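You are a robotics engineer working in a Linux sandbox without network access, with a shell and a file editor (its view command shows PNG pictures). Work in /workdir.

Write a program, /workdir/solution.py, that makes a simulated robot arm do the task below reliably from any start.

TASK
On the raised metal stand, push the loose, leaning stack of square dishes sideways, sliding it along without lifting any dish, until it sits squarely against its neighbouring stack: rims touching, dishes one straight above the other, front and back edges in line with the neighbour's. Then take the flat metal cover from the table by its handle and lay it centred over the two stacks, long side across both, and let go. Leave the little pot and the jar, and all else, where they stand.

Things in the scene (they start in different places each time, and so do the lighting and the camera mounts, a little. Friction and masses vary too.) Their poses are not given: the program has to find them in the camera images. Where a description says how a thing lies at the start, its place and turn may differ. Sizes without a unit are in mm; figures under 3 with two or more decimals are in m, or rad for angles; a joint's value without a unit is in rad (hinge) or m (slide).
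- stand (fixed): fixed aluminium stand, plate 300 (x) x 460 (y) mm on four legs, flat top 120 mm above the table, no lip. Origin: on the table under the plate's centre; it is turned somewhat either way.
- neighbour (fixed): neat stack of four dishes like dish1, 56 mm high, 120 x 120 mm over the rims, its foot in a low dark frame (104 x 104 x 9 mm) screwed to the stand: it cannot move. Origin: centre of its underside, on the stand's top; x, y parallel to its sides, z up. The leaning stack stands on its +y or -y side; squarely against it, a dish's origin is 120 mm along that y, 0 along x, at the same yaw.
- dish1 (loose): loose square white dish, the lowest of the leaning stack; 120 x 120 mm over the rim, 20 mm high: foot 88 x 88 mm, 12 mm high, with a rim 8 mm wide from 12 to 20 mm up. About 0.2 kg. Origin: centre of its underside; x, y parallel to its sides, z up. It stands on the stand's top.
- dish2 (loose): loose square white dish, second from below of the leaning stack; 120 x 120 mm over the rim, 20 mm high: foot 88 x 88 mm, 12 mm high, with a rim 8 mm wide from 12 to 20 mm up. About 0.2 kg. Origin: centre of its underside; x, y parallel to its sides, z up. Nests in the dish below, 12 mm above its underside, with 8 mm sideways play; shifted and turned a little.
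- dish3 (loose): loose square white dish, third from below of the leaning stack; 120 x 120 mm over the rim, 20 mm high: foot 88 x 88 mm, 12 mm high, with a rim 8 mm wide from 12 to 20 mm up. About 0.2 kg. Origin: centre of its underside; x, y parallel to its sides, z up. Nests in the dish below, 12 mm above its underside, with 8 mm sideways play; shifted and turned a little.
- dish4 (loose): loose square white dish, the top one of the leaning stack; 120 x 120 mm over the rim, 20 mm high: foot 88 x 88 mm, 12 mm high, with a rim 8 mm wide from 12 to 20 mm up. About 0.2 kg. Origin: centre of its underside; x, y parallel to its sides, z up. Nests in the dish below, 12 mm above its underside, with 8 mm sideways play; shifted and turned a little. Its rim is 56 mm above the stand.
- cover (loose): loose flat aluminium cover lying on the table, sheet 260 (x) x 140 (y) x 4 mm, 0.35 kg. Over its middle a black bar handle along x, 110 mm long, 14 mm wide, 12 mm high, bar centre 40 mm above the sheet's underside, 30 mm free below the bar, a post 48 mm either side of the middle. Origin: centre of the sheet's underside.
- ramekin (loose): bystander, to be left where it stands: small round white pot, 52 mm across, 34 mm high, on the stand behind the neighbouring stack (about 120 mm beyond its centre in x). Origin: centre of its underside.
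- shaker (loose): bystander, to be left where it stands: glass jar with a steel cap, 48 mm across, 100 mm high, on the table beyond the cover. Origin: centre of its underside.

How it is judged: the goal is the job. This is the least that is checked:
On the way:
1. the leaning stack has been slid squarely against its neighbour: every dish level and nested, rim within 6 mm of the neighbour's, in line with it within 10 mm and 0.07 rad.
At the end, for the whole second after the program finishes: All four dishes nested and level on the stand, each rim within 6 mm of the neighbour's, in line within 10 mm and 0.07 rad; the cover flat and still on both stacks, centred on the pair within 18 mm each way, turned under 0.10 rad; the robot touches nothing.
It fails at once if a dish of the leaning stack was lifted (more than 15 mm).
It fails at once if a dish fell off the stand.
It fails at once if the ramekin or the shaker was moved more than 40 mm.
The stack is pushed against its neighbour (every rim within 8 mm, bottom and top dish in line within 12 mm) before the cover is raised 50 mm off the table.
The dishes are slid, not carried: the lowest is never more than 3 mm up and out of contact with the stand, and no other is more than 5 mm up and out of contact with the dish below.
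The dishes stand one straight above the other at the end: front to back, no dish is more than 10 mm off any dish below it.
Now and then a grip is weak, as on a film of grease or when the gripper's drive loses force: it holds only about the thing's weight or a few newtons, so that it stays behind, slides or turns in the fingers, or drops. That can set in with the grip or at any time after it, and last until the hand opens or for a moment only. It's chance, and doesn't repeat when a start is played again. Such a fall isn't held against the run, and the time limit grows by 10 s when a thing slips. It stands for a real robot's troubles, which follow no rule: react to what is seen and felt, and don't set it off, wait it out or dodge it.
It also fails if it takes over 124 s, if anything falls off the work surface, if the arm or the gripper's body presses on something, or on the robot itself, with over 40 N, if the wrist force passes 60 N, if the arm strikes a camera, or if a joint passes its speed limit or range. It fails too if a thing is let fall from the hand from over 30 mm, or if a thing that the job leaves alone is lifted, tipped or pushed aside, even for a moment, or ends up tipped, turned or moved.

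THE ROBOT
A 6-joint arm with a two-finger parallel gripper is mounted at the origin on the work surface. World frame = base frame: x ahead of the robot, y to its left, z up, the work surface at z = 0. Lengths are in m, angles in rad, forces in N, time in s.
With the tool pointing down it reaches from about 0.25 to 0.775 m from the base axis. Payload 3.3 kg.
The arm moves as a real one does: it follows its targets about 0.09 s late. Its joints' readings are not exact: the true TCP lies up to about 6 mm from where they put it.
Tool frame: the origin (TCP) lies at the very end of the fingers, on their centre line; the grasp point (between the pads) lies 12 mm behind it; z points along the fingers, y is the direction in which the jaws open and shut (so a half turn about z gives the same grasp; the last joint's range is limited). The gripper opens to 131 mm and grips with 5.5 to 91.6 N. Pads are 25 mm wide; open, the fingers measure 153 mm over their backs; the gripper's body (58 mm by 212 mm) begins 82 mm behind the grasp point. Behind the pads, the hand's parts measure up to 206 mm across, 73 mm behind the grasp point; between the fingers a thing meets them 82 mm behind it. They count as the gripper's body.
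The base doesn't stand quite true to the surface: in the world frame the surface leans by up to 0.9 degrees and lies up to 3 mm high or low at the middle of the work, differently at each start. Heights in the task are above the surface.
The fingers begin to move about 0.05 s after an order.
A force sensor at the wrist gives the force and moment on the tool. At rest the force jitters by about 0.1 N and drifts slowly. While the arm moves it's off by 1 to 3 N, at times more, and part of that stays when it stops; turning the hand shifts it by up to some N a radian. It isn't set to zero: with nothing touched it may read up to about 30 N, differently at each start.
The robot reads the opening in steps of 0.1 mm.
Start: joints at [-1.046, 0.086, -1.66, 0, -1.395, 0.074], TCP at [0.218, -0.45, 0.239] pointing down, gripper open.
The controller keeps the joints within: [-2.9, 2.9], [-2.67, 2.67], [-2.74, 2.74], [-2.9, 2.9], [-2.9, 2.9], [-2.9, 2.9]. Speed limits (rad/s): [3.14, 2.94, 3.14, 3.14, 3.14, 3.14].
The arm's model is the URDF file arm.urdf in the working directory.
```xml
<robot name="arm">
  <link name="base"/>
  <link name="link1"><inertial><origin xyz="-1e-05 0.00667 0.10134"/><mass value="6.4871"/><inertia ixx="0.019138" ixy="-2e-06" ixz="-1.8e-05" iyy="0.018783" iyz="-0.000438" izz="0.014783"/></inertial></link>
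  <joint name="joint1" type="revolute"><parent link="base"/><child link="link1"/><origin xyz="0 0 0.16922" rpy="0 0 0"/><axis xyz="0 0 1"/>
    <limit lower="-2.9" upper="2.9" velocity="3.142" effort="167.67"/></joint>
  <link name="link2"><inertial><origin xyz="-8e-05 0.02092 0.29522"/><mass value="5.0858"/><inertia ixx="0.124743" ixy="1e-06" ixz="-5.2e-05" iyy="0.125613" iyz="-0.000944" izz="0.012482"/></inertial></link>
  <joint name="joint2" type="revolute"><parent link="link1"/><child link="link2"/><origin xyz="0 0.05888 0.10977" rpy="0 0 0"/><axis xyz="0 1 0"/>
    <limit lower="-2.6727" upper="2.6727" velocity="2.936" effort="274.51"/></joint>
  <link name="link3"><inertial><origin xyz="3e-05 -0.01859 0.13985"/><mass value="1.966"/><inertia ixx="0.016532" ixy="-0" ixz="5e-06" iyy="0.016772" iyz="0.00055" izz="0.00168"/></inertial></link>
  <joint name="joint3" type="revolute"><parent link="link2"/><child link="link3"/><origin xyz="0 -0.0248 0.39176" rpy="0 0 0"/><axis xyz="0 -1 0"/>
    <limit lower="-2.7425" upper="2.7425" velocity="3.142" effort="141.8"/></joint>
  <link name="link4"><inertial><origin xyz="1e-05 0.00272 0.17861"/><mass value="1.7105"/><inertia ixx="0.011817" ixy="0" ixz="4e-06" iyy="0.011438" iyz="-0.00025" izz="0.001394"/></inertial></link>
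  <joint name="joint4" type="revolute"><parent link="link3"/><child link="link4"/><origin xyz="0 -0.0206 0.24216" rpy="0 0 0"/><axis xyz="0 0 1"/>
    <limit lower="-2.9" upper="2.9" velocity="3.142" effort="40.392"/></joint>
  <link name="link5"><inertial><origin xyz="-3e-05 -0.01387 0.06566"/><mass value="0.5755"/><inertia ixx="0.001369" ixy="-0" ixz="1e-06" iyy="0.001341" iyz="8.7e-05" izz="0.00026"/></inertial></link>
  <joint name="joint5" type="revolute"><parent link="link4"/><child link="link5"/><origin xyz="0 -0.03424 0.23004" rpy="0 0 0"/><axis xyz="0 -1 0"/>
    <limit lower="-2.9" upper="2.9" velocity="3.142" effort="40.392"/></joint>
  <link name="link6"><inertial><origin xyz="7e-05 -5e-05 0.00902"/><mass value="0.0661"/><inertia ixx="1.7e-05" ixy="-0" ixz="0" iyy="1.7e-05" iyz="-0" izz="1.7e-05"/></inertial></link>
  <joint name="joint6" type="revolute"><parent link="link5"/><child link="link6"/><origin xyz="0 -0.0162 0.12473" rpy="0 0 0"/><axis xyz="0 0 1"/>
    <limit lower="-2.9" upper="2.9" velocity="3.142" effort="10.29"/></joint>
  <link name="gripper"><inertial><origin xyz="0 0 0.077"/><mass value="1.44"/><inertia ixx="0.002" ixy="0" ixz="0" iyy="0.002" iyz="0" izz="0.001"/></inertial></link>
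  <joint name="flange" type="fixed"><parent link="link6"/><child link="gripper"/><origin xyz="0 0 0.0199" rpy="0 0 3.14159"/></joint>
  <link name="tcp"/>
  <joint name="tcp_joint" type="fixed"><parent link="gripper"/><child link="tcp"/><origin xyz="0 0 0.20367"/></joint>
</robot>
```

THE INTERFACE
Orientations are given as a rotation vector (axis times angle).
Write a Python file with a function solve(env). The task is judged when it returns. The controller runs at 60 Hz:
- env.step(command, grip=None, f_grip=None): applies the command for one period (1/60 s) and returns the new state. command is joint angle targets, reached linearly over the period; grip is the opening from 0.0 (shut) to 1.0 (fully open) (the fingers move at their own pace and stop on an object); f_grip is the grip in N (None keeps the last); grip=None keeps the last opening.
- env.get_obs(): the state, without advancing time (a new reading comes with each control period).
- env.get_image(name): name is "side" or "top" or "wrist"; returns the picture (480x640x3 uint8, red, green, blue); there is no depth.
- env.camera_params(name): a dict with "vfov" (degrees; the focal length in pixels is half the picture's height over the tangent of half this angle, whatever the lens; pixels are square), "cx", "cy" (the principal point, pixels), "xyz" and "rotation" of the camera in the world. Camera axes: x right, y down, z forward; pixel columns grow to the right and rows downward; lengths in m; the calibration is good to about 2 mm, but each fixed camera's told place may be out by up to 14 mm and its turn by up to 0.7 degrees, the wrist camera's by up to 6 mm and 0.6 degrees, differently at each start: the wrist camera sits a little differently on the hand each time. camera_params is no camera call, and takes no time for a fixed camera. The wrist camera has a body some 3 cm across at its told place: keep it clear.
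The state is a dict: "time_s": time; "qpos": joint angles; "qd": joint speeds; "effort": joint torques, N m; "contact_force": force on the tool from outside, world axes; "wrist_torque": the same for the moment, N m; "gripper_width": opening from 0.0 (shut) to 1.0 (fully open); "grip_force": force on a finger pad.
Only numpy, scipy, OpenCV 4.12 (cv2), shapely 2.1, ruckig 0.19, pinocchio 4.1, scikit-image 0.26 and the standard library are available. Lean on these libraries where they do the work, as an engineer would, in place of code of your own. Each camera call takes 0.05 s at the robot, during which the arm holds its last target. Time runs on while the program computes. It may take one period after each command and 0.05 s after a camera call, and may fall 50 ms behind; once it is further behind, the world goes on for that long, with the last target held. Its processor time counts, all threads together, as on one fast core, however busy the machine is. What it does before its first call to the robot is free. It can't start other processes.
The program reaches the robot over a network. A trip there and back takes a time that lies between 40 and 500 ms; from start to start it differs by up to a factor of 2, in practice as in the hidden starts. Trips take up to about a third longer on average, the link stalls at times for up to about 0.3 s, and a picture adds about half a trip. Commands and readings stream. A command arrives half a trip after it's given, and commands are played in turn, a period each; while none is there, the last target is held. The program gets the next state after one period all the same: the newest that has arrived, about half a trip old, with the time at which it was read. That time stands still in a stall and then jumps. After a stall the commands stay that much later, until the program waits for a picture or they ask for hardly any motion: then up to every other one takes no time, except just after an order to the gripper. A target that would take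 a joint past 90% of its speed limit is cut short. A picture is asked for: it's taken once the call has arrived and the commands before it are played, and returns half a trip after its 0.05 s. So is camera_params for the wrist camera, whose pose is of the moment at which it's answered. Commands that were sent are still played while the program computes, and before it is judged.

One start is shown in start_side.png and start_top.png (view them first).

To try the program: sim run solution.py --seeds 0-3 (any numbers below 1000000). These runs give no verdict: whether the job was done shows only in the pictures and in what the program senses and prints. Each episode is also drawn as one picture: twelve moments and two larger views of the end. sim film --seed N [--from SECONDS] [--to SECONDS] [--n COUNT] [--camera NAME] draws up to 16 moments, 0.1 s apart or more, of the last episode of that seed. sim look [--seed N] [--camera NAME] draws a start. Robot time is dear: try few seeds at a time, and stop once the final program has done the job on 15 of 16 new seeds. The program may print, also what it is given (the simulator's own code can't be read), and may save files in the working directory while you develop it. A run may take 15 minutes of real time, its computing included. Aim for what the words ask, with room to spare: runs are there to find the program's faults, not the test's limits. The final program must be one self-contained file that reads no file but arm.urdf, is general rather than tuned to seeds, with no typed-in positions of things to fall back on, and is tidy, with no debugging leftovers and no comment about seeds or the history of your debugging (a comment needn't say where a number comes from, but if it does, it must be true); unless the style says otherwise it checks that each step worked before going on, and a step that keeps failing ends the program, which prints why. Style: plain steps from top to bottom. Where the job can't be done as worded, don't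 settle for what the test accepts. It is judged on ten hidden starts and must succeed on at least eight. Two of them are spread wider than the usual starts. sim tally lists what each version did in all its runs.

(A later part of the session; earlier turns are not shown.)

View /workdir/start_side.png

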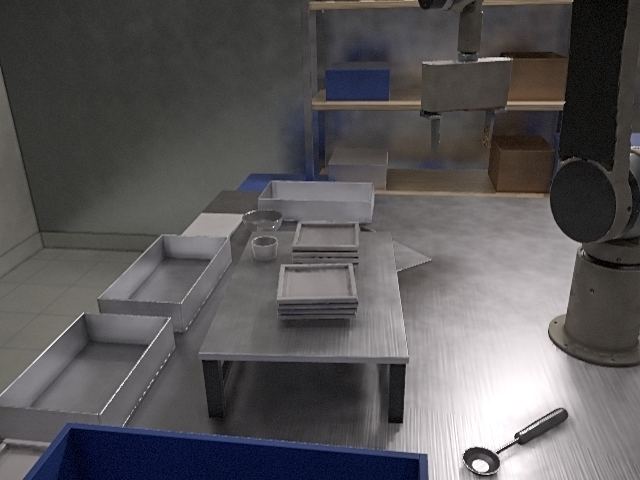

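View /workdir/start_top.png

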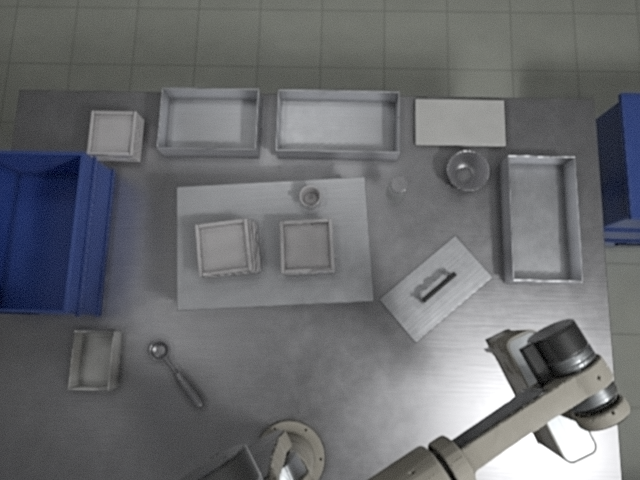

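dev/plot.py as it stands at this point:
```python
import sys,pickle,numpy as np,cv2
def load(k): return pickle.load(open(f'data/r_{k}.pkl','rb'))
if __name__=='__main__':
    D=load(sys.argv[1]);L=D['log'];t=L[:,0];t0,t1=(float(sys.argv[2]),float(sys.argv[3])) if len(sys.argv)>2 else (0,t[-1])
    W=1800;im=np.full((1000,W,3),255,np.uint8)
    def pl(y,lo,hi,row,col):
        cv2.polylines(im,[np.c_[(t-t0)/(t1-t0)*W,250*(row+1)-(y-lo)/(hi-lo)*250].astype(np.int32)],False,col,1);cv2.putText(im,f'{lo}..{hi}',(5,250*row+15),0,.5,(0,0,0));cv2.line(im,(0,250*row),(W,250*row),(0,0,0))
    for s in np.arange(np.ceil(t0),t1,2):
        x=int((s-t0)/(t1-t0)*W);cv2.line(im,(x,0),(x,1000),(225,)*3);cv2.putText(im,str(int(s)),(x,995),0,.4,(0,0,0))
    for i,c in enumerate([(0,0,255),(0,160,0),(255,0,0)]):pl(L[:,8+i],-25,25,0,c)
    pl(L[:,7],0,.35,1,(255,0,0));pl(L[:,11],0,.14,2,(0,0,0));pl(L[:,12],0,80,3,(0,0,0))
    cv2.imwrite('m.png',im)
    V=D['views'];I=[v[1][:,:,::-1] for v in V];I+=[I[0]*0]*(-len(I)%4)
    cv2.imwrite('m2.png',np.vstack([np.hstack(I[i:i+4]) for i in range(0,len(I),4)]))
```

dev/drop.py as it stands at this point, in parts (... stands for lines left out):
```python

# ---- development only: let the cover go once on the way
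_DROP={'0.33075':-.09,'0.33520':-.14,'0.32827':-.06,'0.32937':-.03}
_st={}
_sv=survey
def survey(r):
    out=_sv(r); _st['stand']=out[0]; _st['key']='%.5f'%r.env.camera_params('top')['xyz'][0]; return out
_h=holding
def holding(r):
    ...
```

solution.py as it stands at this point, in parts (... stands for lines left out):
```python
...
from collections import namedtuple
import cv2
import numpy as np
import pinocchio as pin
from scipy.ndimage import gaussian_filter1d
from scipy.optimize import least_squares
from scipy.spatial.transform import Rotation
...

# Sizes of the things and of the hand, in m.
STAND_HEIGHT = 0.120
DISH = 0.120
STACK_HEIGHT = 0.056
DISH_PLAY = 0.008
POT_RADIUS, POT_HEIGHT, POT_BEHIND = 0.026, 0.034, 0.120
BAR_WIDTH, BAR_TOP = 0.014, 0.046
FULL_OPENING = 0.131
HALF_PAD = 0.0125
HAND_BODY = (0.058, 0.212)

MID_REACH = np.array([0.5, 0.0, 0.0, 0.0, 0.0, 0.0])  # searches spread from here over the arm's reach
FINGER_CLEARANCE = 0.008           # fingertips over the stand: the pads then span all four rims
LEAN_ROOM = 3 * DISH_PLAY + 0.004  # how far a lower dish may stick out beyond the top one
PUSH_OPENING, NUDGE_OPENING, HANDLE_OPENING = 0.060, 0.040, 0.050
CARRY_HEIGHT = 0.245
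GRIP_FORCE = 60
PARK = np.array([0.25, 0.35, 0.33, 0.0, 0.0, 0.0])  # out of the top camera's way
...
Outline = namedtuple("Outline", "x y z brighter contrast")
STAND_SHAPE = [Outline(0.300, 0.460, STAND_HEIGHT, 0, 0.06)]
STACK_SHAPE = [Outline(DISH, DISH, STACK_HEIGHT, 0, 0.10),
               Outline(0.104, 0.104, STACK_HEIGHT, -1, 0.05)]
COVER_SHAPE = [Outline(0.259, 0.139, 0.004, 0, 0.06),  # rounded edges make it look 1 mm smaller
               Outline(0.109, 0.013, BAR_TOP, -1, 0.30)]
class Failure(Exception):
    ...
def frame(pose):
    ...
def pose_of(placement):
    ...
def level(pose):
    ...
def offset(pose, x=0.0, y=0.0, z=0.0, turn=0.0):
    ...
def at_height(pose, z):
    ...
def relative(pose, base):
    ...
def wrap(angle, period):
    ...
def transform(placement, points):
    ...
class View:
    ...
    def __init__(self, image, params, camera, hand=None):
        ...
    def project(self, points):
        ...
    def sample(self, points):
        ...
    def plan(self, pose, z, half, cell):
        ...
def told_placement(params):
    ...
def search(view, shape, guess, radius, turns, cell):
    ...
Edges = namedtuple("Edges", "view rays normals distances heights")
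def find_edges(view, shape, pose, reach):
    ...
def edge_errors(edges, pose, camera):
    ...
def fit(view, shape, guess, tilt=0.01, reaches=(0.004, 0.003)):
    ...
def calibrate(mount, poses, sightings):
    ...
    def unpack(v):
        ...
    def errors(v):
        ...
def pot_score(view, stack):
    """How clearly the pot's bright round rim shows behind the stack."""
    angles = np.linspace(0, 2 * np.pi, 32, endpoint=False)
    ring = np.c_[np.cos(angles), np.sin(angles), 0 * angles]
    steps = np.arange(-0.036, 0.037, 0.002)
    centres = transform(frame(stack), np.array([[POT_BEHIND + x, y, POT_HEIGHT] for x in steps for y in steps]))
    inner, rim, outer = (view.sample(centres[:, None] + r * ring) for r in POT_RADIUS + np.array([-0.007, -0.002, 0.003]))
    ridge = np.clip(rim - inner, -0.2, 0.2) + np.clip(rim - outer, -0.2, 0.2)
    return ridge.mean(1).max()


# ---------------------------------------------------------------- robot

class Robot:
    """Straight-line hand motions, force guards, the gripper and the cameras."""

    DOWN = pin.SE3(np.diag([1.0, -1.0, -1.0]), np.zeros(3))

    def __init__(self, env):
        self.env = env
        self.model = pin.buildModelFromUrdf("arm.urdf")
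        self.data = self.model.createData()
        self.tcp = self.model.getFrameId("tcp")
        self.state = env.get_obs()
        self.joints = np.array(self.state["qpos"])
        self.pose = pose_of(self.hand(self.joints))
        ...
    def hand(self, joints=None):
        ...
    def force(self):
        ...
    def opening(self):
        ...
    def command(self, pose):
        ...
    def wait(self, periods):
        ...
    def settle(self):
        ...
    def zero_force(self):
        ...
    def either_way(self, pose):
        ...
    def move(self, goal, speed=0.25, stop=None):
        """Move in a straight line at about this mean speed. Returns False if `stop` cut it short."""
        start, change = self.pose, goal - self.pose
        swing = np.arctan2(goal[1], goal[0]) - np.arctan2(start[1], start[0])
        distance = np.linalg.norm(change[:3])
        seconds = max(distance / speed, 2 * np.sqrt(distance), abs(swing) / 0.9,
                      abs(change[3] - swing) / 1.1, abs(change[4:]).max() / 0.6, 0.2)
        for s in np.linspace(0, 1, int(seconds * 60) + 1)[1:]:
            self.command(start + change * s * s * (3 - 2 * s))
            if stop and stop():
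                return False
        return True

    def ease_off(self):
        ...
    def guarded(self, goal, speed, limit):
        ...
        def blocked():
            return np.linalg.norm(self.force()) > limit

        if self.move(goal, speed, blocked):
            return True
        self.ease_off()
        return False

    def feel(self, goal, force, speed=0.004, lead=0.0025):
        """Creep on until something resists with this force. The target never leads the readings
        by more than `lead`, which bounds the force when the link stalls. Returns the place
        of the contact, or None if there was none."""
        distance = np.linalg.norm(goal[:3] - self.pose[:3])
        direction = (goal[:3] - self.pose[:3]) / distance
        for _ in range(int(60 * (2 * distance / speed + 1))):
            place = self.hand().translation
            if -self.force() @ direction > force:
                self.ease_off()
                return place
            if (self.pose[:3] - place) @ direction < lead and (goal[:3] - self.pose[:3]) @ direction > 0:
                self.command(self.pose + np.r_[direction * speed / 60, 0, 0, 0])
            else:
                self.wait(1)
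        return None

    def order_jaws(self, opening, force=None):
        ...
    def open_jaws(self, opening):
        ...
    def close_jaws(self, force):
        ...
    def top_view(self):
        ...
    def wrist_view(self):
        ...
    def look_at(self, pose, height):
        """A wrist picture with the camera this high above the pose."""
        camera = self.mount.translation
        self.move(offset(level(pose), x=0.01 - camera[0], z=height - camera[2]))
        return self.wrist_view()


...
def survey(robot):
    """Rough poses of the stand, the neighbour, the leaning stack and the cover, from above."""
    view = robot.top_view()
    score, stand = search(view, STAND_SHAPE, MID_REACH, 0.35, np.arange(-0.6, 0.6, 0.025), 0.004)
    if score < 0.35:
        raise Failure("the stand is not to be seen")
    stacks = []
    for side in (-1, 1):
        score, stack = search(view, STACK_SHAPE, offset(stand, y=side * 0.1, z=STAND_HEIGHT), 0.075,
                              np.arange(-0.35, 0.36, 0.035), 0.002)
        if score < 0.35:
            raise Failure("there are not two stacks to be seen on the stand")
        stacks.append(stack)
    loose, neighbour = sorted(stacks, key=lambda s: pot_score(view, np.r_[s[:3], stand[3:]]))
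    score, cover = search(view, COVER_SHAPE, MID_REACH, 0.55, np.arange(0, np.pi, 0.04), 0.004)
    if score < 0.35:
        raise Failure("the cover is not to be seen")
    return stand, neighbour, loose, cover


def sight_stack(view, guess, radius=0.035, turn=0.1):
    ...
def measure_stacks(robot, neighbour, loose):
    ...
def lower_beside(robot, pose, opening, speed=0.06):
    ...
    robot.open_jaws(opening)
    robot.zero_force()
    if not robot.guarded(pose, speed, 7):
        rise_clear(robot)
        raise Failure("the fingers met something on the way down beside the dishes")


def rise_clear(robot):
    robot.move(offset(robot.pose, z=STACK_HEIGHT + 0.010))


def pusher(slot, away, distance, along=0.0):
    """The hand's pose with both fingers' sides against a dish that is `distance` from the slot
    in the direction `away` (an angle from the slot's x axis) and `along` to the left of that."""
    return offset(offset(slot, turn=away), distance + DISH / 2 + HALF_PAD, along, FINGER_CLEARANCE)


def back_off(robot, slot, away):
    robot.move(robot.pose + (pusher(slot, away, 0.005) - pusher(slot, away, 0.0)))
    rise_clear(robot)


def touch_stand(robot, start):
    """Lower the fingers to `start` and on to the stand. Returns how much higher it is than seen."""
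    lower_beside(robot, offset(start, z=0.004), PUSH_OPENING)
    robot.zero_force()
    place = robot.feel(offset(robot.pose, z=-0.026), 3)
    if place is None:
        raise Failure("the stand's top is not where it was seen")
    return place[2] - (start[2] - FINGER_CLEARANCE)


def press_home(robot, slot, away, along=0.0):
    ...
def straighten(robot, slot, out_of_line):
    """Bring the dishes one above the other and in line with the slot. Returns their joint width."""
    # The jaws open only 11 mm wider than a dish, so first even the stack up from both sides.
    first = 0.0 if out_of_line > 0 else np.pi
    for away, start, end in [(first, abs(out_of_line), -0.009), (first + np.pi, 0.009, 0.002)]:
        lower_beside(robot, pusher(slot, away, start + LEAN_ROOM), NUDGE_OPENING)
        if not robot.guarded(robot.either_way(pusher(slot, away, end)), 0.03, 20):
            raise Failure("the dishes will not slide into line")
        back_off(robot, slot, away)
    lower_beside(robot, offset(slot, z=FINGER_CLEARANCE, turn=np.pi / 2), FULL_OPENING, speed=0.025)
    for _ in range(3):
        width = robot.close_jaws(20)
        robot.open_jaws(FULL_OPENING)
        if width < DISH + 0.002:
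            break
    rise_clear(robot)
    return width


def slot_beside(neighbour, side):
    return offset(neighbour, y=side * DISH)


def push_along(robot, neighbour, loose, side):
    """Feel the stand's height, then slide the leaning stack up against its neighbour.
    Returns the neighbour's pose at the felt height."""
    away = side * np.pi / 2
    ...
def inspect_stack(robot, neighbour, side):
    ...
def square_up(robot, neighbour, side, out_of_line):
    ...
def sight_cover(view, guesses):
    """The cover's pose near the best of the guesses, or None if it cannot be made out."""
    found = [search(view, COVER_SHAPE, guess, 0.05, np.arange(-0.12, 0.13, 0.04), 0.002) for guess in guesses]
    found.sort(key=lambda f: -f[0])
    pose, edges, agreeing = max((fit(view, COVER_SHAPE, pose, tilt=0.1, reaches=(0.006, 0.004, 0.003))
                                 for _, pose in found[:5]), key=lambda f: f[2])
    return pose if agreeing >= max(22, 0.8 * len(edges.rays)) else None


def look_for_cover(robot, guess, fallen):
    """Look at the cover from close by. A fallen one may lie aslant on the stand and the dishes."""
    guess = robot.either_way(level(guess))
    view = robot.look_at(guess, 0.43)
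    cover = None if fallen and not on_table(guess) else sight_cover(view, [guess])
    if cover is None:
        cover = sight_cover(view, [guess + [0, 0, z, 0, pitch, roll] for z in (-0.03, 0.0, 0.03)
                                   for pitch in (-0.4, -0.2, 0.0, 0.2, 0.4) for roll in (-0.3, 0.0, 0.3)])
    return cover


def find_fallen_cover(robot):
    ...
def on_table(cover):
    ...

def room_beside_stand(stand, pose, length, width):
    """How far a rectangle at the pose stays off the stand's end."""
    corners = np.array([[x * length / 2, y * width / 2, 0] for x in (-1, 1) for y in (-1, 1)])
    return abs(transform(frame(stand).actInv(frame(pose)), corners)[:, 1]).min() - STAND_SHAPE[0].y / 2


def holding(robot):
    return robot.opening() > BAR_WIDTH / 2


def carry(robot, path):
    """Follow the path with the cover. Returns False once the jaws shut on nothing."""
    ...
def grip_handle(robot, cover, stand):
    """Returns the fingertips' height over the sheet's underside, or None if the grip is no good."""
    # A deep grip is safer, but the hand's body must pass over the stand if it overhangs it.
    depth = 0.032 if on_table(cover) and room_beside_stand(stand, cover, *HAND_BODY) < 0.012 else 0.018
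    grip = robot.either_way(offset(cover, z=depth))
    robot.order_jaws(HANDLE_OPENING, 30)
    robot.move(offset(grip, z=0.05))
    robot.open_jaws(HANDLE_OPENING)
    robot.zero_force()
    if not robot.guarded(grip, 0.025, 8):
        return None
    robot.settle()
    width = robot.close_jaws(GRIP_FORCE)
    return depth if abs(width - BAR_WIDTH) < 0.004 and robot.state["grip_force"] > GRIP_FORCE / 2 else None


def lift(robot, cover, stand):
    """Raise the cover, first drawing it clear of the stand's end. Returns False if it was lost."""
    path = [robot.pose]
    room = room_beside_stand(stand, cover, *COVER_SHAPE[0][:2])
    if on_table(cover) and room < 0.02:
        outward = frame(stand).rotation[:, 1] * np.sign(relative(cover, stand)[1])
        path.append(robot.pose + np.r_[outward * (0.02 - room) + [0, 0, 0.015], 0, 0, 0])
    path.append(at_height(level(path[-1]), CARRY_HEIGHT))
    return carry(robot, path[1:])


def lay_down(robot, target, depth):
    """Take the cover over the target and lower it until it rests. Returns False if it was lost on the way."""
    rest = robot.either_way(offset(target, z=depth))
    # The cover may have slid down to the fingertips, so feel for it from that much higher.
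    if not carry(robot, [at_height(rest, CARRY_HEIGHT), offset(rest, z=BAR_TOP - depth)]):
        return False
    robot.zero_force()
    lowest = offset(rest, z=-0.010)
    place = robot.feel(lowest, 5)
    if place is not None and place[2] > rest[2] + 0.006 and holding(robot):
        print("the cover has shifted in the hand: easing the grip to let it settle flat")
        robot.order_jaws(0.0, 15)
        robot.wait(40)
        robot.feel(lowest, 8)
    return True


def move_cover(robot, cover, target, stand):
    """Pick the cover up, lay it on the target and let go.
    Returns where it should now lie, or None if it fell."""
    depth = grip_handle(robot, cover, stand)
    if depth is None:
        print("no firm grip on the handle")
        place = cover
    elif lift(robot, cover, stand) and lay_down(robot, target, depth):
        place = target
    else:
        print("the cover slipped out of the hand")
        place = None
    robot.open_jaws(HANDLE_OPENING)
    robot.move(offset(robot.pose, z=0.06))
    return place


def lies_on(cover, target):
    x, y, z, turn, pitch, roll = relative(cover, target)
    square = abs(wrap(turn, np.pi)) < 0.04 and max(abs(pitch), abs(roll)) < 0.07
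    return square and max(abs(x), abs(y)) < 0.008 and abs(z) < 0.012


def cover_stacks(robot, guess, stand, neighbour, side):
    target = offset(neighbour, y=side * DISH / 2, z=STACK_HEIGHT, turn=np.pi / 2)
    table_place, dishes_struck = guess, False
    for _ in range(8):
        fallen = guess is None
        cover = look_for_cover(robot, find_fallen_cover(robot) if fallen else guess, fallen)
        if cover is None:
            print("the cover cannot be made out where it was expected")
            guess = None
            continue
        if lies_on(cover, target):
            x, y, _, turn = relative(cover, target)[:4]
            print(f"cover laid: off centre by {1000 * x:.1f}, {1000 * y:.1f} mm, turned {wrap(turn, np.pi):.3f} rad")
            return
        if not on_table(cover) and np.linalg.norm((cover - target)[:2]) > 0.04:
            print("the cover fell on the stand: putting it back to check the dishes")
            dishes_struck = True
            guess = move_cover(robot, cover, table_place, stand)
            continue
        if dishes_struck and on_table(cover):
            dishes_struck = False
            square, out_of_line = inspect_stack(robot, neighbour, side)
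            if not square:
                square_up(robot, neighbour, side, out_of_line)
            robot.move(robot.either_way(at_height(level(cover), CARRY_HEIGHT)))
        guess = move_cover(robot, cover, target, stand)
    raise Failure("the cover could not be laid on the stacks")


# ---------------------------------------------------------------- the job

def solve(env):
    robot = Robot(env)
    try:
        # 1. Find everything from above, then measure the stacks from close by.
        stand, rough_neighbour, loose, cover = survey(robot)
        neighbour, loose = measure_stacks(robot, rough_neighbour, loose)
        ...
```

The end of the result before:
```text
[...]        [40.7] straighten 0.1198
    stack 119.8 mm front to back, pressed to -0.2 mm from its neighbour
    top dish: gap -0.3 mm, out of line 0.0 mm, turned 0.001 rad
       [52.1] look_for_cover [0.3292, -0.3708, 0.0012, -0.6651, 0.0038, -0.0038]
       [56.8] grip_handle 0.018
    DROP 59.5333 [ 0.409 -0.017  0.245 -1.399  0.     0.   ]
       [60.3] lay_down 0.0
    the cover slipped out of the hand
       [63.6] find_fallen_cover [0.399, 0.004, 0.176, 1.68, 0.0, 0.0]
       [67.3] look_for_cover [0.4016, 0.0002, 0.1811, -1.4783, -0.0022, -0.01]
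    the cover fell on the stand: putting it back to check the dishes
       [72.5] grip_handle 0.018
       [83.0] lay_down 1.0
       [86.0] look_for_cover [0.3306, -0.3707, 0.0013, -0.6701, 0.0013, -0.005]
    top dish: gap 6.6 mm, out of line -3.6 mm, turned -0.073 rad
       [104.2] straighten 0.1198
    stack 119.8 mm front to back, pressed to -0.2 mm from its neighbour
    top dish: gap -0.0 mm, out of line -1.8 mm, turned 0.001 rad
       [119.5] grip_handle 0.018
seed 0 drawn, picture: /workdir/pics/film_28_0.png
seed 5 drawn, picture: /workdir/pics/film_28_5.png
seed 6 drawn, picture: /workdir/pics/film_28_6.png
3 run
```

```bash
cd /workdir; python3 - <<'E'
s=open('solution.py').read()
def rep(a,b):
    global s
    assert s.count(a)==1,a
    s=s.replace(a,b)
def block(a,b,new):
    global s
    s=s[:s.index(a)]+new+s[s.index(b):]
rep('''    def feel(self, goal, force, speed=0.004, lead=0.0025):''','''    def feel(self, goal, force, speed=0.004, lead=0.0025, stop=None):''')
rep('''            if (self.pose[:3] - place) @ direction < lead and''','''            if stop and stop():
                break
            if (self.pose[:3] - place) @ direction < lead and''')
rep('''        """A wrist picture with the camera this high above the pose."""
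        camera = self.mount.translation
        self.move(offset(level(pose), x=0.01 - camera[0], z=height - camera[2]))
''','''        """A wrist picture with the camera this high above the pose, or as high as the arm reaches."""
        camera = self.mount.translation
        goal = offset(level(pose), x=0.01 - camera[0], z=height - camera[2])
        ceiling = np.sqrt(max(self.SPAN ** 2 - goal[:2] @ goal[:2], 0.0)) - self.HANG
        self.move(at_height(goal, min(goal[2], max(ceiling, pose[2] + 0.08))))
''')
rep('''np.zeros(3))

    def __init__(self, env)''','''np.zeros(3))
    SPAN = 0.84   # shoulder to wrist with the elbow still a little bent
    HANG = 0.069  # the fingertips' depth below the table with the wrist level with the shoulder

    def __init__(self, env)''')
rep("offset(start, z=0.004), PUSH_OPENING","offset(start, z=0.007), PUSH_OPENING")
rep("z=-0.026), 3)","z=-0.030), 3)")
rep("max(22, 0.8 *","max(20, 0.65 *")
rep("else 0.018","else 0.022")
rep("    cover = None if fallen and not on_table(guess) else sight_cover(view, [guess])","    cover = None if aslant else sight_cover(view, [guess])")
rep('''def look_for_cover(robot, guess, fallen):
    """Look at the cover from close by. A fallen one may lie aslant on the stand and the dishes."""''','''def look_for_cover(robot, guess, aslant):
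    """The cover's pose from close by, or None. After a fall on the dishes it may lie `aslant`."""''')
rep('''def holding(robot):''','''def clear_of_stand(stand, pose, length, width):
    """The pose, moved outwards if need be, so that such a rectangle has 20 mm to the stand."""
    outward = frame(stand).rotation[:, 1] * np.sign(relative(pose, stand)[1])
    return pose + np.r_[outward * max(0.02 - room_beside_stand(stand, pose, length, width), 0.0), 0, 0, 0]


def holding(robot):''')
block("def lift(","def lies_on",'''def lift(robot, cover, stand):
    """Raise the cover, first drawing it clear of the stand's end. Returns False if it was lost."""
    path = [robot.pose]
    if on_table(cover):
        path = [offset(clear_of_stand(stand, robot.pose, *COVER_SHEET), z=0.012)]
    return carry(robot, path + [at_height(level(path[0]), CARRY_HEIGHT)])


def lay_down(robot, target, depth):
    """Take the cover over the target and lower it until it rests. Returns False if it was lost on the way."""
    rest = robot.either_way(offset(target, z=depth))
    # The cover may have slid down to the fingertips, so feel for it from that much higher.
    if not carry(robot, [at_height(rest, CARRY_HEIGHT), offset(rest, z=BAR_TOP - depth)]):
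        return False
    robot.zero_force()
    lowest = offset(rest, z=-0.012)
    early = robot.feel(lowest, 5, 0.010, 0.0035, lambda: not holding(robot) or robot.pose[2] < rest[2] + 0.005)
    if early is not None and holding(robot):
        print("the cover has shifted in the hand: easing the grip to let it settle flat")
        robot.order_jaws(0.0, 15)
        robot.wait(40)
    robot.feel(lowest, 6, stop=lambda: not holding(robot))
    return True


def move_cover(robot, cover, target, stand):
    """Pick the cover up, lay it on the target and let go.
    Returns where it should now lie, or None if it fell on the way."""
    depth = grip_handle(robot, cover, stand)
    if depth is None or not lift(robot, cover, stand):
        print("the grip on the handle did not hold")
        place = cover
    elif not lay_down(robot, target, depth):
        print("the cover slipped out of the hand")
        place = None
    else:
        place = target
    robot.open_jaws(HANDLE_OPENING)
    robot.move(offset(robot.pose, z=0.06))
    return place


''')
block("def cover_stacks","# ---------------------------------------------------------------- the job",'''def cover_stacks(robot, guess, stand, neighbour, side):
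    """Look at the cover and move it until it is seen lying on the stacks. A fall may have
    knocked the dishes, so after one they are uncovered and checked before the next try."""
    target = offset(neighbour, y=side * DISH / 2, z=STACK_HEIGHT, turn=np.pi / 2)
    free_place, dishes_in_doubt = guess, False
    for _ in range(8):
        if guess is None:
            guess, dishes_in_doubt = find_fallen_cover(robot), True
        if dishes_in_doubt and on_table(guess):
            square, out_of_line = inspect_stack(robot, neighbour, side)
            if not square:
                square_up(robot, neighbour, side, out_of_line)
            dishes_in_doubt = False
        cover = look_for_cover(robot, guess, aslant=dishes_in_doubt)
        if cover is None:
            print("the cover cannot be made out where it was expected")
            guess = None
        elif dishes_in_doubt:
            print("the cover fell on the stand: putting it back on the table")
            guess = move_cover(robot, cover, free_place, stand)
        elif lies_on(cover, target):
            x, y, _, turn = relative(cover, target)[:4]
            print(f"cover laid: off centre by {1000 * x:.1f}, {1000 * y:.1f} mm, turned {wrap(turn, np.pi):.3f} rad")
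            return
        else:
            if on_table(cover):
                free_place = clear_of_stand(stand, level(cover), COVER_SHEET[0], HAND_BODY[1])
            guess = move_cover(robot, cover, target, stand)
    raise Failure("the cover could not be laid on the stacks")


''')
rep("BAR_WIDTH, BAR_TOP =","COVER_SHEET = (0.260, 0.140)\nBAR_WIDTH, BAR_TOP =")
open('solution.py','w').write(s)
d=open('dev/drop.py').read()
d=d.replace("'0.33075':-.09,'0.33520':-.14","'0.33075':-.125,'0.33520':-.155,'0.34802':-.13")
open('dev/drop.py','w').write(d)
E
cat solution.py dev/dbg.py dev/drop.py > dev/run.py; sim run dev/run.py --seeds 0,1,6 | grep -v -e measure_st -e push_al -e touch_st
```

```text
seed 0: ran (82.58 s, 1.07 s of it while the program computed)
  peaks (forces smoothed over 0.04 s; joint_speed as a share of its limit): {'wrist_N': 17.79, 'joint_speed': 0.54}
  printed:
    key 0.33075
    stack pushed to 0.0 mm from its neighbour
       [37.7] straighten 0.1198
    stack 119.8 mm front to back, pressed to 0.0 mm from its neighbour
    top dish: gap -0.1 mm, out of line -0.2 mm, turned -0.001 rad
       [48.6] look_for_cover [0.3982, -0.3977, 0.0047, 0.1948, 0.0026, 0.0203]
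       [52.9] grip_handle 0.022
    DROP 55.6917 [ 0.423 -0.068  0.245  1.044  0.     0.   ]
       [56.4] lay_down 0.0
    the cover slipped out of the hand
       [60.1] find_fallen_cover [0.3518, -0.4148, 0.0, 2.34, 0.0, 0.0]
    top dish: gap 0.1 mm, out of line -0.5 mm, turned -0.000 rad
       [65.6] look_for_cover [0.347, -0.4164, 0.0021, -0.7862, 0.019, 0.0124]
       [69.9] grip_handle 0.022
       [78.2] lay_down 1.0
       [81.1] look_for_cover [0.4362, 0.0902, 0.1809, -1.6847, 0.0064, 0.005]
    cover laid: off centre by -0.3, -1.0 mm, turned 0.005 rad
seed 1: ran (83.4 s, 1.23 s of it while the program computed)
  peaks (forces smoothed over 0.04 s; joint_speed as a share of its limit): {'wrist_N': 18.2, 'joint_speed': 0.55}
  printed:
    key 0.33520
    stack pushed to -0.1 mm from its neighbour
       [38.6] straighten 0.1198
    stack 119.8 mm front to back, pressed to 0.0 mm from its neighbour
    top dish: gap -0.3 mm, out of line -0.6 mm, turned -0.005 rad
       [49.2] look_for_cover [0.3739, -0.3926, 0.0026, 0.3634, 0.0176, 0.0101]
       [53.5] grip_handle 0.022
    DROP 55.9417 [ 0.418 -0.139  0.245  1.176  0.     0.   ]
       [56.7] lay_down 0.0
    the cover slipped out of the hand
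       [60.1] find_fallen_cover [0.4504, -0.3622, 0.0, 1.38, 0.0, 0.0]
    top dish: gap -1.0 mm, out of line -0.7 mm, turned -0.005 rad
       [66.8] look_for_cover [0.4549, -0.383, 0.0002, 1.4036, 0.0006, 0.0203]
       [71.0] grip_handle 0.022
       [79.2] lay_down 1.0
       [81.9] look_for_cover [0.4422, 0.0161, 0.1754, 1.6725, -0.0035, 0.0197]
    cover laid: off centre by -1.1, 1.9 mm, turned -0.002 rad
seed 6: stopped at 124.01 s: out of time (124.01 s, 1.73 s of it while the program computed)
  peaks (forces smoothed over 0.04 s; joint_speed as a share of its limit): {'wrist_N': 23.27, 'joint_speed': 0.53}
  printed:
    key 0.32937
    stack pushed to -0.1 mm from its neighbour
       [41.7] straighten 0.1198
    stack 119.8 mm front to back, pressed to 0.0 mm from its neighbour
    top dish: gap -0.7 mm, out of line -0.1 mm, turned 0.002 rad
       [53.4] look_for_cover [0.3294, -0.3709, 0.0018, -0.6651, 0.0031, -0.0049]
       [58.1] grip_handle 0.022
    DROP 61.0083 [ 0.409 -0.017  0.245 -1.4    0.     0.   ]
       [61.8] lay_down 0.0
    the cover slipped out of the hand
       [65.1] find_fallen_cover [0.4088, -0.0004, 0.176, 1.74, 0.0, 0.0]
       [68.9] look_for_cover [0.4103, -0.0008, 0.181, -1.4191, 0.0234, -0.0109]
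    the cover fell on the stand: putting it back on the table
       [74.0] grip_handle 0.022
       [81.5] lay_down 1.0
    top dish: gap 3.2 mm, out of line -2.6 mm, turned -0.003 rad
       [101.1] straighten 0.1198
    stack 119.8 mm front to back, pressed to 0.0 mm from its neighbour
    top dish: gap -0.1 mm, out of line -0.9 mm, turned -0.000 rad
       [112.6] look_for_cover [0.3284, -0.3715, 0.0022, -0.677, 0.0007, -0.005]
       [117.4] grip_handle 0.022
seed 0 drawn, picture: /workdir/pics/film_31_0.png
seed 1 drawn, picture: /workdir/pics/film_31_1.png
seed 6 drawn, picture: /workdir/pics/film_31_6.png
3 run
```

```bash
cd /workdir; cat > dev/shift.py <<'E'

# ---- development only: take the handle shallow or turned, as if it had shifted in the fingers
_gh=grip_handle; _once=[]
def grip_handle(robot,cover,stand):
    if _once: return _gh(robot,cover,stand)
    _once.append(1)
    if cover[0]>.45: return _gh(robot,cover+[0,0,0,0,.17,0],stand)
    return _gh(robot,offset(cover,z=.014),stand)
E
cat solution.py dev/dbg.py dev/shift.py > dev/run.py; sim run dev/run.py --seeds 2,3 | grep -v -e measure_st -e push_al -e touch_st; python3 dev/plot.py 0.33428 56 70; sim film --seed 3 --from 59 --to 66 --n 12
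```

View /workdir/m.png

```text
seed 2: ran (65.09 s, 0.51 s of it while the program computed)
  peaks (forces smoothed over 0.04 s; joint_speed as a share of its limit): {'wrist_N': 24.83, 'joint_speed': 0.56}
  printed:
    key 0.32143
    stack pushed to 0.4 mm from its neighbour
       [38.3] straighten 0.1198
    stack 119.8 mm front to back, pressed to 0.4 mm from its neighbour
    top dish: gap 0.3 mm, out of line 1.2 mm, turned -0.014 rad
       [49.8] look_for_cover [0.3977, -0.229, -0.0004, 1.0299, -0.0284, 0.0141]
       [54.0] grip_handle 0.022
    the cover has shifted in the hand: easing the grip to let it settle flat
       [60.9] lay_down 1.0
       [63.6] look_for_cover [0.4749, 0.1886, 0.1778, 1.451, 0.0045, 0.0133]
    cover laid: off centre by -0.1, 0.5 mm, turned -0.008 rad
seed 3: ran (69.13 s, 0.46 s of it while the program computed)
  peaks (forces smoothed over 0.04 s; joint_speed as a share of its limit): {'wrist_N': 17.68, 'joint_speed': 0.54}
  printed:
    key 0.33428
    stack pushed to 0.1 mm from its neighbour
       [40.0] straighten 0.1198
    stack 119.8 mm front to back, pressed to 0.2 mm from its neighbour
    top dish: gap -0.3 mm, out of line -0.4 mm, turned -0.002 rad
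       [50.8] look_for_cover [0.5032, -0.3758, -0.0001, -0.5833, -0.0113, 0.0306]
       [55.4] grip_handle 0.022
    the cover has shifted in the hand: easing the grip to let it settle flat
       [64.8] lay_down 1.0
       [67.5] look_for_cover [0.4694, 0.096, 0.1747, -1.5578, 0.0052, 0.0169]
    cover laid: off centre by 5.0, -0.7 mm, turned -0.001 rad
seed 2 drawn, picture: /workdir/pics/film_33_2.png
seed 3 drawn, picture: /workdir/pics/film_33_3.png
2 run
picture: /workdir/pics/part_1_3.png
```

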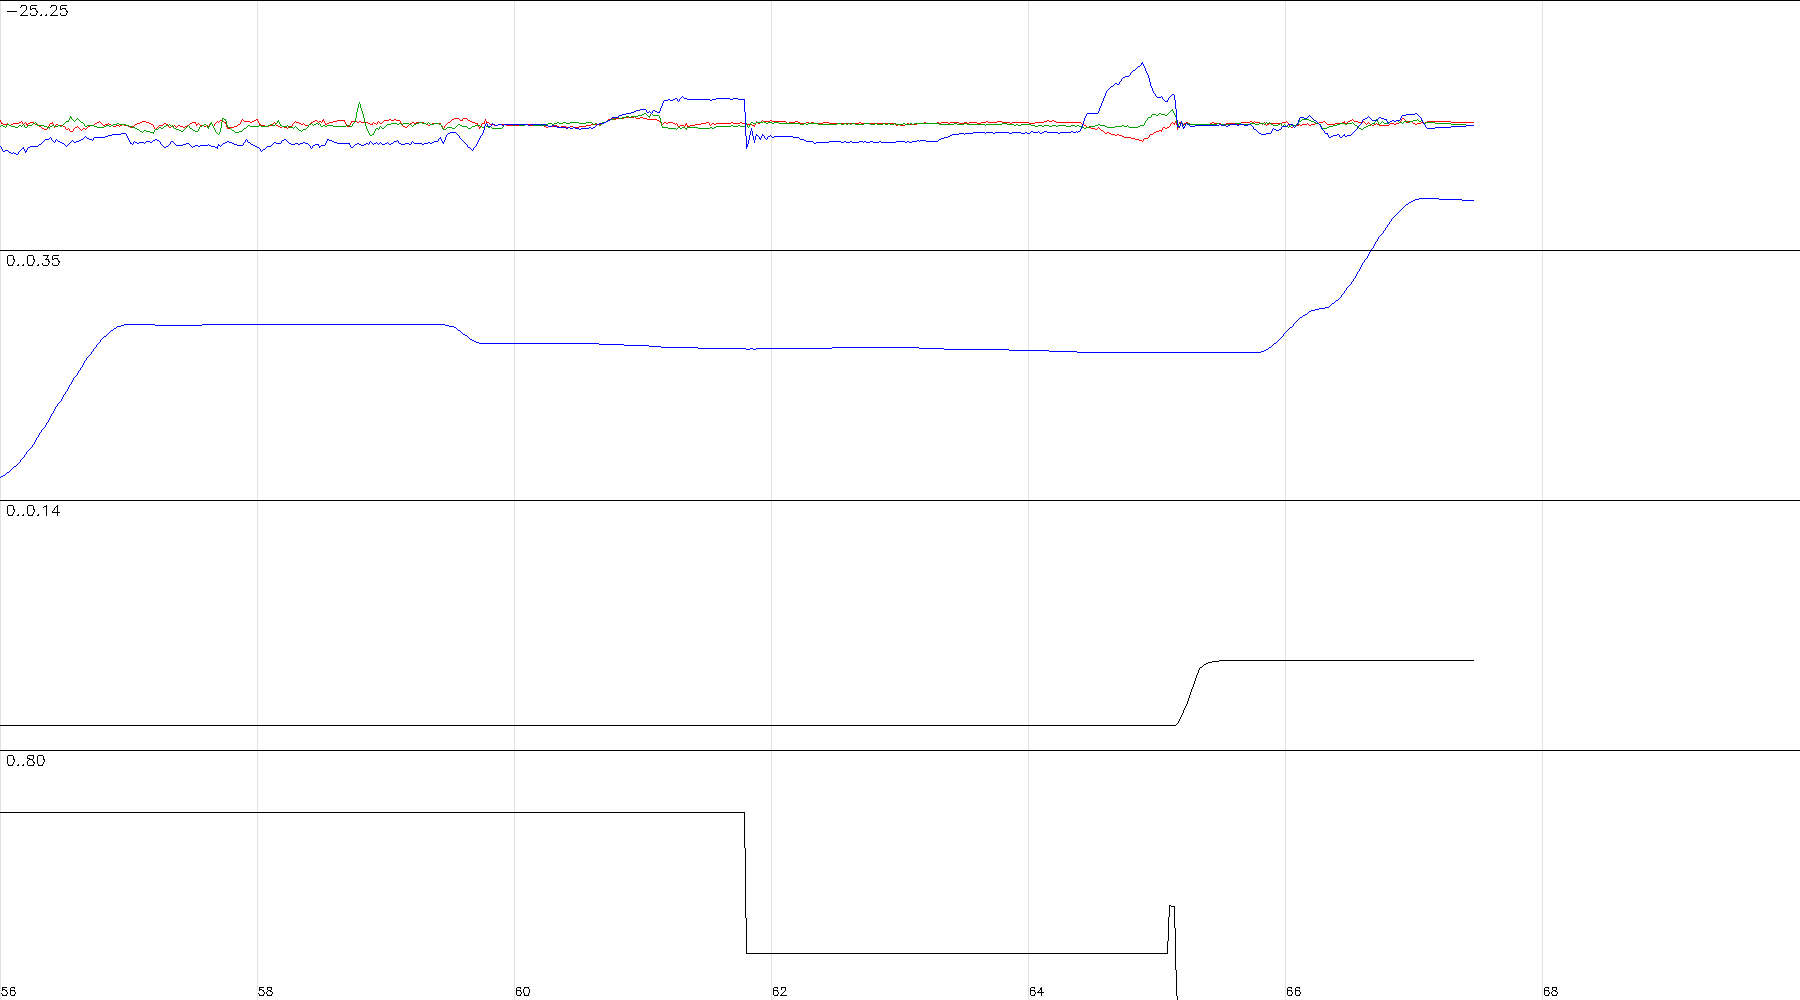

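```bash
cd /workdir; python3 - <<'E'
s=open('solution.py').read()
def rep(a,b):
    global s
    assert s.count(a)==1,a
    s=s.replace(a,b)
rep('''    # The cover may have slid down to the fingertips, so feel for it from that much higher.
    if not carry(robot, [at_height(rest, CARRY_HEIGHT), offset(rest, z=BAR_TOP - depth)]):
        return False
    robot.zero_force()
''','''    if not carry(robot, [at_height(rest, CARRY_HEIGHT)]):
        return False
    robot.zero_force()
    # The cover may have slid down to the fingertips, so feel for it from that much higher.
    if not carry(robot, [offset(rest, z=BAR_TOP - depth)]):
        return False
''')
rep('''        of the contact, or None if there was none."""''','''        of the contact, or None if there was none before the goal or before `stop`."""''')
rep('''def rise_clear(robot):
''','''def rise_clear(robot):
    """Raise the fingers from beside the dishes to above them."""
''')
rep('''def back_off(robot, slot, away):
''','''def back_off(robot, slot, away):
    """Leave the rims before rising, so that the fingers drag no dish up."""
''')
rep('''def slot_beside(neighbour, side):
''','''def slot_beside(neighbour, side):
    """Where the loose dishes belong: squarely against the neighbour's +y or -y side."""
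''')
rep('''    loose, neighbour = sorted(''','''    # The neighbour is the stack with the pot behind it.
    loose, neighbour = sorted(''')
rep('''    lower_beside(robot, offset(slot, z=FINGER_CLEARANCE, turn''','''    # Then squeeze all four rims between the pads, and open again before the hand moves.
    lower_beside(robot, offset(slot, z=FINGER_CLEARANCE, turn''')
open('solution.py','w').write(s)
E
sed -n '195,470p' solution.py; sim run solution.py --seeds 100-107
```

```text
        edges = find_edges(view, shape, pose, reach)
        pose = least_squares(lambda p: np.r_[edge_errors(edges, p, view.camera), (p - guess) / spread],
                             pose, x_scale=spread, loss="soft_l1", f_scale=0.5, max_nfev=15).x
    return pose, edges, int((abs(edge_errors(edges, pose, view.camera)) < 1.5).sum())


def calibrate(mount, poses, sightings):
    """Solve for the wrist camera's true mount and the things' poses together, from
    sightings (index of the thing, edges) made with the hand at different turns."""
    spread = np.r_[[0.004] * 3, [0.007] * 3, [0.02, 0.02, 0.02, 0.1, 0.01, 0.01] * len(poses)]

    def unpack(v):
        change = v * spread
        return mount * frame(change[:6]), np.array(poses) + change[6:].reshape(-1, 6)

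    def errors(v):
        new_mount, new_poses = unpack(v)
        return np.concatenate([edge_errors(edges, new_poses[i], edges.view.hand * new_mount)
                               for i, edges in sightings] + [v])

    solution = least_squares(errors, np.zeros(len(spread)), loss="soft_l1", max_nfev=25)
    return *unpack(solution.x), float(np.median(abs(solution.fun)))


def pot_score(view, stack):
    """How clearly the pot's bright round rim shows behind the stack."""
    angles = np.linspace(0, 2 * np.pi, 32, endpoint=False)
    ring = np.c_[np.cos(angles), np.sin(angles), 0 * angles]
    steps = np.arange(-0.036, 0.037, 0.002)
    centres = transform(frame(stack), np.array([[POT_BEHIND + x, y, POT_HEIGHT] for x in steps for y in steps]))
    inner, rim, outer = (view.sample(centres[:, None] + r * ring) for r in POT_RADIUS + np.array([-0.007, -0.002, 0.003]))
    ridge = np.clip(rim - inner, -0.2, 0.2) + np.clip(rim - outer, -0.2, 0.2)
    return ridge.mean(1).max()


# ---------------------------------------------------------------- robot

class Robot:
    """Straight-line hand motions, force guards, the gripper and the cameras."""

    DOWN = pin.SE3(np.diag([1.0, -1.0, -1.0]), np.zeros(3))
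    SPAN = 0.84   # shoulder to wrist with the elbow still a little bent
    HANG = 0.069  # the fingertips' depth below the table with the wrist level with the shoulder

    def __init__(self, env):
        self.env = env
        self.model = pin.buildModelFromUrdf("arm.urdf")
        self.data = self.model.createData()
        self.tcp = self.model.getFrameId("tcp")
        self.state = env.get_obs()
        self.joints = np.array(self.state["qpos"])
        self.pose = pose_of(self.hand(self.joints))
        self.rest_force = np.array(self.state["contact_force"])
        self.wrist_params = env.camera_params("wrist")
        self.mount = self.hand(self.joints).actInv(told_placement(self.wrist_params))

    def hand(self, joints=None):
        """The hand's placement at the given joint angles, or else at the measured ones."""
        joints = np.array(self.state["qpos"]) if joints is None else joints
        pin.framesForwardKinematics(self.model, self.data, joints)
        return self.data.oMf[self.tcp] * self.DOWN

    def force(self):
        return self.state["contact_force"] - self.rest_force

    def opening(self):
        return self.state["gripper_width"] * FULL_OPENING

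    def command(self, pose):
        goal = frame(pose)
        for _ in range(3):
            hand = self.hand(self.joints)
            error = np.r_[goal.translation - hand.translation, pin.log3(goal.rotation @ hand.rotation.T)]
            jacobian = pin.computeFrameJacobian(self.model, self.data, self.joints, self.tcp,
                                                pin.LOCAL_WORLD_ALIGNED)
            self.joints = self.joints + np.linalg.solve(jacobian, error)
        if abs(error).max() > 0.001 or (abs(self.joints) > self.model.upperPositionLimit - 0.02).any():
            raise Failure(f"the hand cannot reach {np.round(pose, 3)}")
        self.pose = np.array(pose)
        self.wait(1)

    def wait(self, periods):
        for _ in range(periods):
            self.state = self.env.step(self.joints)

    def settle(self):
        """Wait until the readings show the arm at rest on its target."""
        for _ in range(90):
            if abs(self.state["qpos"] - self.joints).max() < 0.004 and abs(self.state["qd"]).max() < 0.015:
                break
            self.wait(1)

    def zero_force(self):
        self.settle()
        readings = []
        for _ in range(6):
            self.wait(1)
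            readings.append(self.state["contact_force"])
        self.rest_force = np.mean(readings, axis=0)

    def either_way(self, pose):
        """The pose or its half turn, whichever is nearer and within the last joint's range."""
        yaws = pose[3] + np.pi * np.arange(-3, 4)
        yaws = yaws[abs(yaws - np.arctan2(pose[1], pose[0])) < 2.55]
        yaw = yaws[abs(yaws - self.pose[3]).argmin()]
        return np.r_[pose[:3], yaw, pose[4:] * np.cos(yaw - pose[3])]

    def move(self, goal, speed=0.25, stop=None):
        """Move in a straight line at about this mean speed. Returns False if `stop` cut it short."""
        start, change = self.pose, goal - self.pose
        swing = np.arctan2(goal[1], goal[0]) - np.arctan2(start[1], start[0])
        distance = np.linalg.norm(change[:3])
        seconds = max(distance / speed, 2 * np.sqrt(distance), abs(swing) / 0.9,
                      abs(change[3] - swing) / 1.1, abs(change[4:]).max() / 0.6, 0.2)
        for s in np.linspace(0, 1, int(seconds * 60) + 1)[1:]:
            self.command(start + change * s * s * (3 - 2 * s))
            if stop and stop():
                return False
        return True

    def ease_off(self):
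        """Bring the target back to where the hand was felt to be."""
        self.move(np.r_[self.hand().translation, self.pose[3:]])

    def guarded(self, goal, speed, limit):
        """A move that should meet less than `limit` newtons. Returns False if it met more."""
        def blocked():
            return np.linalg.norm(self.force()) > limit

        if self.move(goal, speed, blocked):
            return True
        self.ease_off()
        return False

    def feel(self, goal, force, speed=0.004, lead=0.0025, stop=None):
        """Creep on until something resists with this force. The target never leads the readings
        by more than `lead`, which bounds the force when the link stalls. Returns the place
        of the contact, or None if there was none before the goal or before `stop`."""
        distance = np.linalg.norm(goal[:3] - self.pose[:3])
        direction = (goal[:3] - self.pose[:3]) / distance
        for _ in range(int(60 * (2 * distance / speed + 1))):
            place = self.hand().translation
            if -self.force() @ direction > force:
                self.ease_off()
                return place
            if stop and stop():
                break
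            if (self.pose[:3] - place) @ direction < lead and (goal[:3] - self.pose[:3]) @ direction > 0:
                self.command(self.pose + np.r_[direction * speed / 60, 0, 0, 0])
            else:
                self.wait(1)
        return None

    def order_jaws(self, opening, force=None):
        self.state = self.env.step(self.joints, grip=opening / FULL_OPENING, f_grip=force)

    def open_jaws(self, opening):
        self.order_jaws(opening, 30)
        for _ in range(180):
            if abs(self.opening() - opening) < 0.002:
                return
            self.wait(1)
        raise Failure("the jaws do not open")

    def close_jaws(self, force):
        """Close until the jaws have moved and stopped. Returns the opening."""
        self.order_jaws(0.0, force)
        history = [self.opening()]
        while len(history) < 180:
            time = self.state["time_s"]
            self.wait(1)
            if self.state["time_s"] > time:
                history.append(self.opening())
            if len(history) > 12 and history[0] - history[-1] > 0.001 and history[-12] - history[-1] < 0.00025:
                break
        return self.opening()

    def top_view(self):
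        self.settle()
        params = self.env.camera_params("top")
        return View(self.env.get_image("top"), params, told_placement(params))

    def wrist_view(self):
        self.settle()
        image = self.env.get_image("wrist")
        self.wait(1)
        return View(image, self.wrist_params, self.hand() * self.mount, self.hand())

    def look_at(self, pose, height):
        """A wrist picture with the camera this high above the pose, or as high as the arm reaches."""
        camera = self.mount.translation
        goal = offset(level(pose), x=0.01 - camera[0], z=height - camera[2])
        ceiling = np.sqrt(max(self.SPAN ** 2 - goal[:2] @ goal[:2], 0.0)) - self.HANG
        self.move(at_height(goal, min(goal[2], max(ceiling, pose[2] + 0.08))))
        return self.wrist_view()


# ---------------------------------------------------------------- finding the things

def survey(robot):
    """Rough poses of the stand, the neighbour, the leaning stack and the cover, from above."""
    view = robot.top_view()
    score, stand = search(view, STAND_SHAPE, MID_REACH, 0.35, np.arange(-0.6, 0.6, 0.025), 0.004)
    if score < 0.35:
        raise Failure("the stand is not to be seen")
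    stacks = []
    for side in (-1, 1):
        score, stack = search(view, STACK_SHAPE, offset(stand, y=side * 0.1, z=STAND_HEIGHT), 0.075,
                              np.arange(-0.35, 0.36, 0.035), 0.002)
        if score < 0.35:
            raise Failure("there are not two stacks to be seen on the stand")
        stacks.append(stack)
    # The neighbour is the stack with the pot behind it.
    loose, neighbour = sorted(stacks, key=lambda s: pot_score(view, np.r_[s[:3], stand[3:]]))
    score, cover = search(view, COVER_SHAPE, MID_REACH, 0.55, np.arange(0, np.pi, 0.04), 0.004)
    if score < 0.35:
        raise Failure("the cover is not to be seen")
    return stand, neighbour, loose, cover


def sight_stack(view, guess, radius=0.035, turn=0.1):
    """The pose of a stack's top dish (brought down to the stand's top), and its edges."""
    _, pose = search(view, STACK_SHAPE, guess, radius, np.arange(-turn, turn + 0.01, 0.02), 0.0012)
    pose, edges, agreeing = fit(view, STACK_SHAPE, pose)
    if agreeing < 26:
        raise Failure("the wrist camera cannot make out a stack's rim")
    return pose, edges


def measure_stacks(robot, neighbour, loose):
    """Look with the hand at three turns, which gives both stacks and the camera's true mount."""
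    view = robot.look_at(offset(neighbour, z=STACK_HEIGHT, turn=-np.pi / 2), 0.28)
    sightings = [(0, sight_stack(view, neighbour, 0.045)[1])]
    view = robot.look_at(offset(np.r_[(neighbour + loose)[:3] / 2, neighbour[3:]], z=STACK_HEIGHT), 0.33)
    (neighbour, first), (loose, second) = sight_stack(view, neighbour, 0.045), sight_stack(view, loose, 0.045)
    view = robot.look_at(offset(level(neighbour), z=STACK_HEIGHT, turn=np.pi / 2), 0.28)
    sightings += [(0, first), (1, second), (0, sight_stack(view, neighbour)[1])]
    robot.mount, (neighbour, loose), misfit = calibrate(robot.mount, [neighbour, loose], sightings)
    if misfit > 1.5:
        raise Failure("the wrist pictures of the stacks do not agree")
    return level(neighbour), level(loose)


# ---------------------------------------------------------------- the dishes

def lower_beside(robot, pose, opening, speed=0.06):
    """Pass over the dishes, then lower the fingers to the pose."""
    pose = robot.either_way(pose)
    robot.order_jaws(opening, 30)
    robot.move(offset(pose, z=STACK_HEIGHT + 0.008))
    robot.open_jaws(opening)
    robot.zero_force()
    if not robot.guarded(pose, speed, 7):
        rise_clear(robot)
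        raise Failure("the fingers met something on the way down beside the dishes")


def rise_clear(robot):
    """Raise the fingers from beside the dishes to above them."""
    robot.move(offset(robot.pose, z=STACK_HEIGHT + 0.010))


def pusher(slot, away, distance, along=0.0):
    """The hand's pose with both fingers' sides against a dish that is `distance` from the slot
    in the direction `away` (an angle from the slot's x axis) and `along` to the left of that."""
    return offset(offset(slot, turn=away), distance + DISH / 2 + HALF_PAD, along, FINGER_CLEARANCE)


def back_off(robot, slot, away):
    """Leave the rims before rising, so that the fingers drag no dish up."""
    robot.move(robot.pose + (pusher(slot, away, 0.005) - pusher(slot, away, 0.0)))
    rise_clear(robot)


def touch_stand(robot, start):
    """Lower the fingers to `start` and on to the stand. Returns how much higher it is than seen."""
seed 100: ran (113.87 s, 0.6 s of it while the program computed)
  peaks (forces smoothed over 0.04 s; joint_speed as a share of its limit): {'wrist_N': 20.15, 'joint_speed': 0.53}
  printed:
    stack pushed to -0.8 mm from its neighbour
    stack 119.8 mm front to back, pressed to -0.7 mm from its neighbour
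    top dish: gap -0.6 mm, out of line -0.2 mm, turned -0.004 rad
    the cover has shifted in the hand: easing the grip to let it settle flat
    the cover has shifted in the hand: easing the grip to let it settle flat
    the cover has shifted in the hand: easing the grip to let it settle flat
    cover laid: off centre by -0.5, 1.2 mm, turned -0.009 rad
seed 101: ran (69.71 s, 0.6 s of it while the program computed)
  peaks (forces smoothed over 0.04 s; joint_speed as a share of its limit): {'wrist_N': 18.15, 'joint_speed': 0.53}
  printed:
    stack pushed to 0.3 mm from its neighbour
    stack 119.8 mm front to back, pressed to 0.3 mm from its neighbour
    top dish: gap -0.1 mm, out of line -2.2 mm, turned 0.006 rad
    cover laid: off centre by -0.6, 1.2 mm, turned -0.003 rad
seed 102: ran (70.72 s, 0.57 s of it while the program computed)
  peaks (forces smoothed over 0.04 s; joint_speed as a share of its limit): {'wrist_N': 19.32, 'joint_speed': 0.53}
  printed:
    stack pushed to 0.2 mm from its neighbour
    stack 119.8 mm front to back, pressed to 0.2 mm from its neighbour
    top dish: gap 0.3 mm, out of line -0.1 mm, turned -0.005 rad
    cover laid: off centre by -0.0, -0.3 mm, turned -0.000 rad
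seed 103: ran (67.81 s, 0.51 s of it while the program computed)
  peaks (forces smoothed over 0.04 s; joint_speed as a share of its limit): {'wrist_N': 20.54, 'joint_speed': 0.53}
  printed:
    stack pushed to -0.3 mm from its neighbour
    stack 119.8 mm front to back, pressed to -0.1 mm from its neighbour
    top dish: gap -0.3 mm, out of line -1.8 mm, turned -0.008 rad
    cover laid: off centre by 0.9, 0.8 mm, turned -0.009 rad
seed 104: ran (67.09 s, 0.48 s of it while the program computed)
  peaks (forces smoothed over 0.04 s; joint_speed as a share of its limit): {'wrist_N': 19.48, 'joint_speed': 0.53}
  printed:
    stack pushed to -0.6 mm from its neighbour
    stack 119.8 mm front to back, pressed to -0.6 mm from its neighbour
    top dish: gap -0.0 mm, out of line 0.5 mm, turned 0.001 rad
    cover laid: off centre by 0.1, 1.6 mm, turned -0.002 rad
seed 105: ran (71.36 s, 0.62 s of it while the program computed)
  peaks (forces smoothed over 0.04 s; joint_speed as a share of its limit): {'wrist_N': 18.96, 'joint_speed': 0.53}
  printed:
    stack pushed to 0.5 mm from its neighbour
    stack 119.8 mm front to back, pressed to 0.5 mm from its neighbour
    top dish: gap -0.3 mm, out of line -0.5 mm, turned -0.009 rad
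    cover laid: off centre by -0.5, 0.1 mm, turned 0.002 rad
seed 106: ran (69.34 s, 0.53 s of it while the program computed)
  peaks (forces smoothed over 0.04 s; joint_speed as a share of its limit): {'wrist_N': 18.14, 'joint_speed': 0.53}
  printed:
    stack pushed to -0.1 mm from its neighbour
    stack 119.8 mm front to back, pressed to -0.0 mm from its neighbour
    top dish: gap -0.4 mm, out of line -0.3 mm, turned 0.003 rad
    cover laid: off centre by -0.6, 0.8 mm, turned -0.003 rad
seed 107: ran (66.49 s, 0.51 s of it while the program computed)
  peaks (forces smoothed over 0.04 s; joint_speed as a share of its limit): {'wrist_N': 20.45, 'joint_speed': 0.53}
  printed:
    stack pushed to 0.5 mm from its neighbour
    stack 119.8 mm front to back, pressed to 0.6 mm from its neighbour
    top dish: gap -0.6 mm, out of line 0.3 mm, turned -0.012 rad
    cover laid: off centre by -1.2, 0.2 mm, turned 0.001 rad
seed 100 drawn, picture: /workdir/pics/film_41_100.png
seed 101 drawn, picture: /workdir/pics/film_41_101.png
seed 102 drawn, picture: /workdir/pics/film_41_102.png
seed 103 drawn, picture: /workdir/pics/film_41_103.png
seed 104 drawn, picture: /workdir/pics/film_41_104.png
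seed 105 drawn, picture: /workdir/pics/film_41_105.png
seed 106 drawn, picture: /workdir/pics/film_41_106.png
seed 107 drawn, picture: /workdir/pics/film_41_107.png
8 run
```

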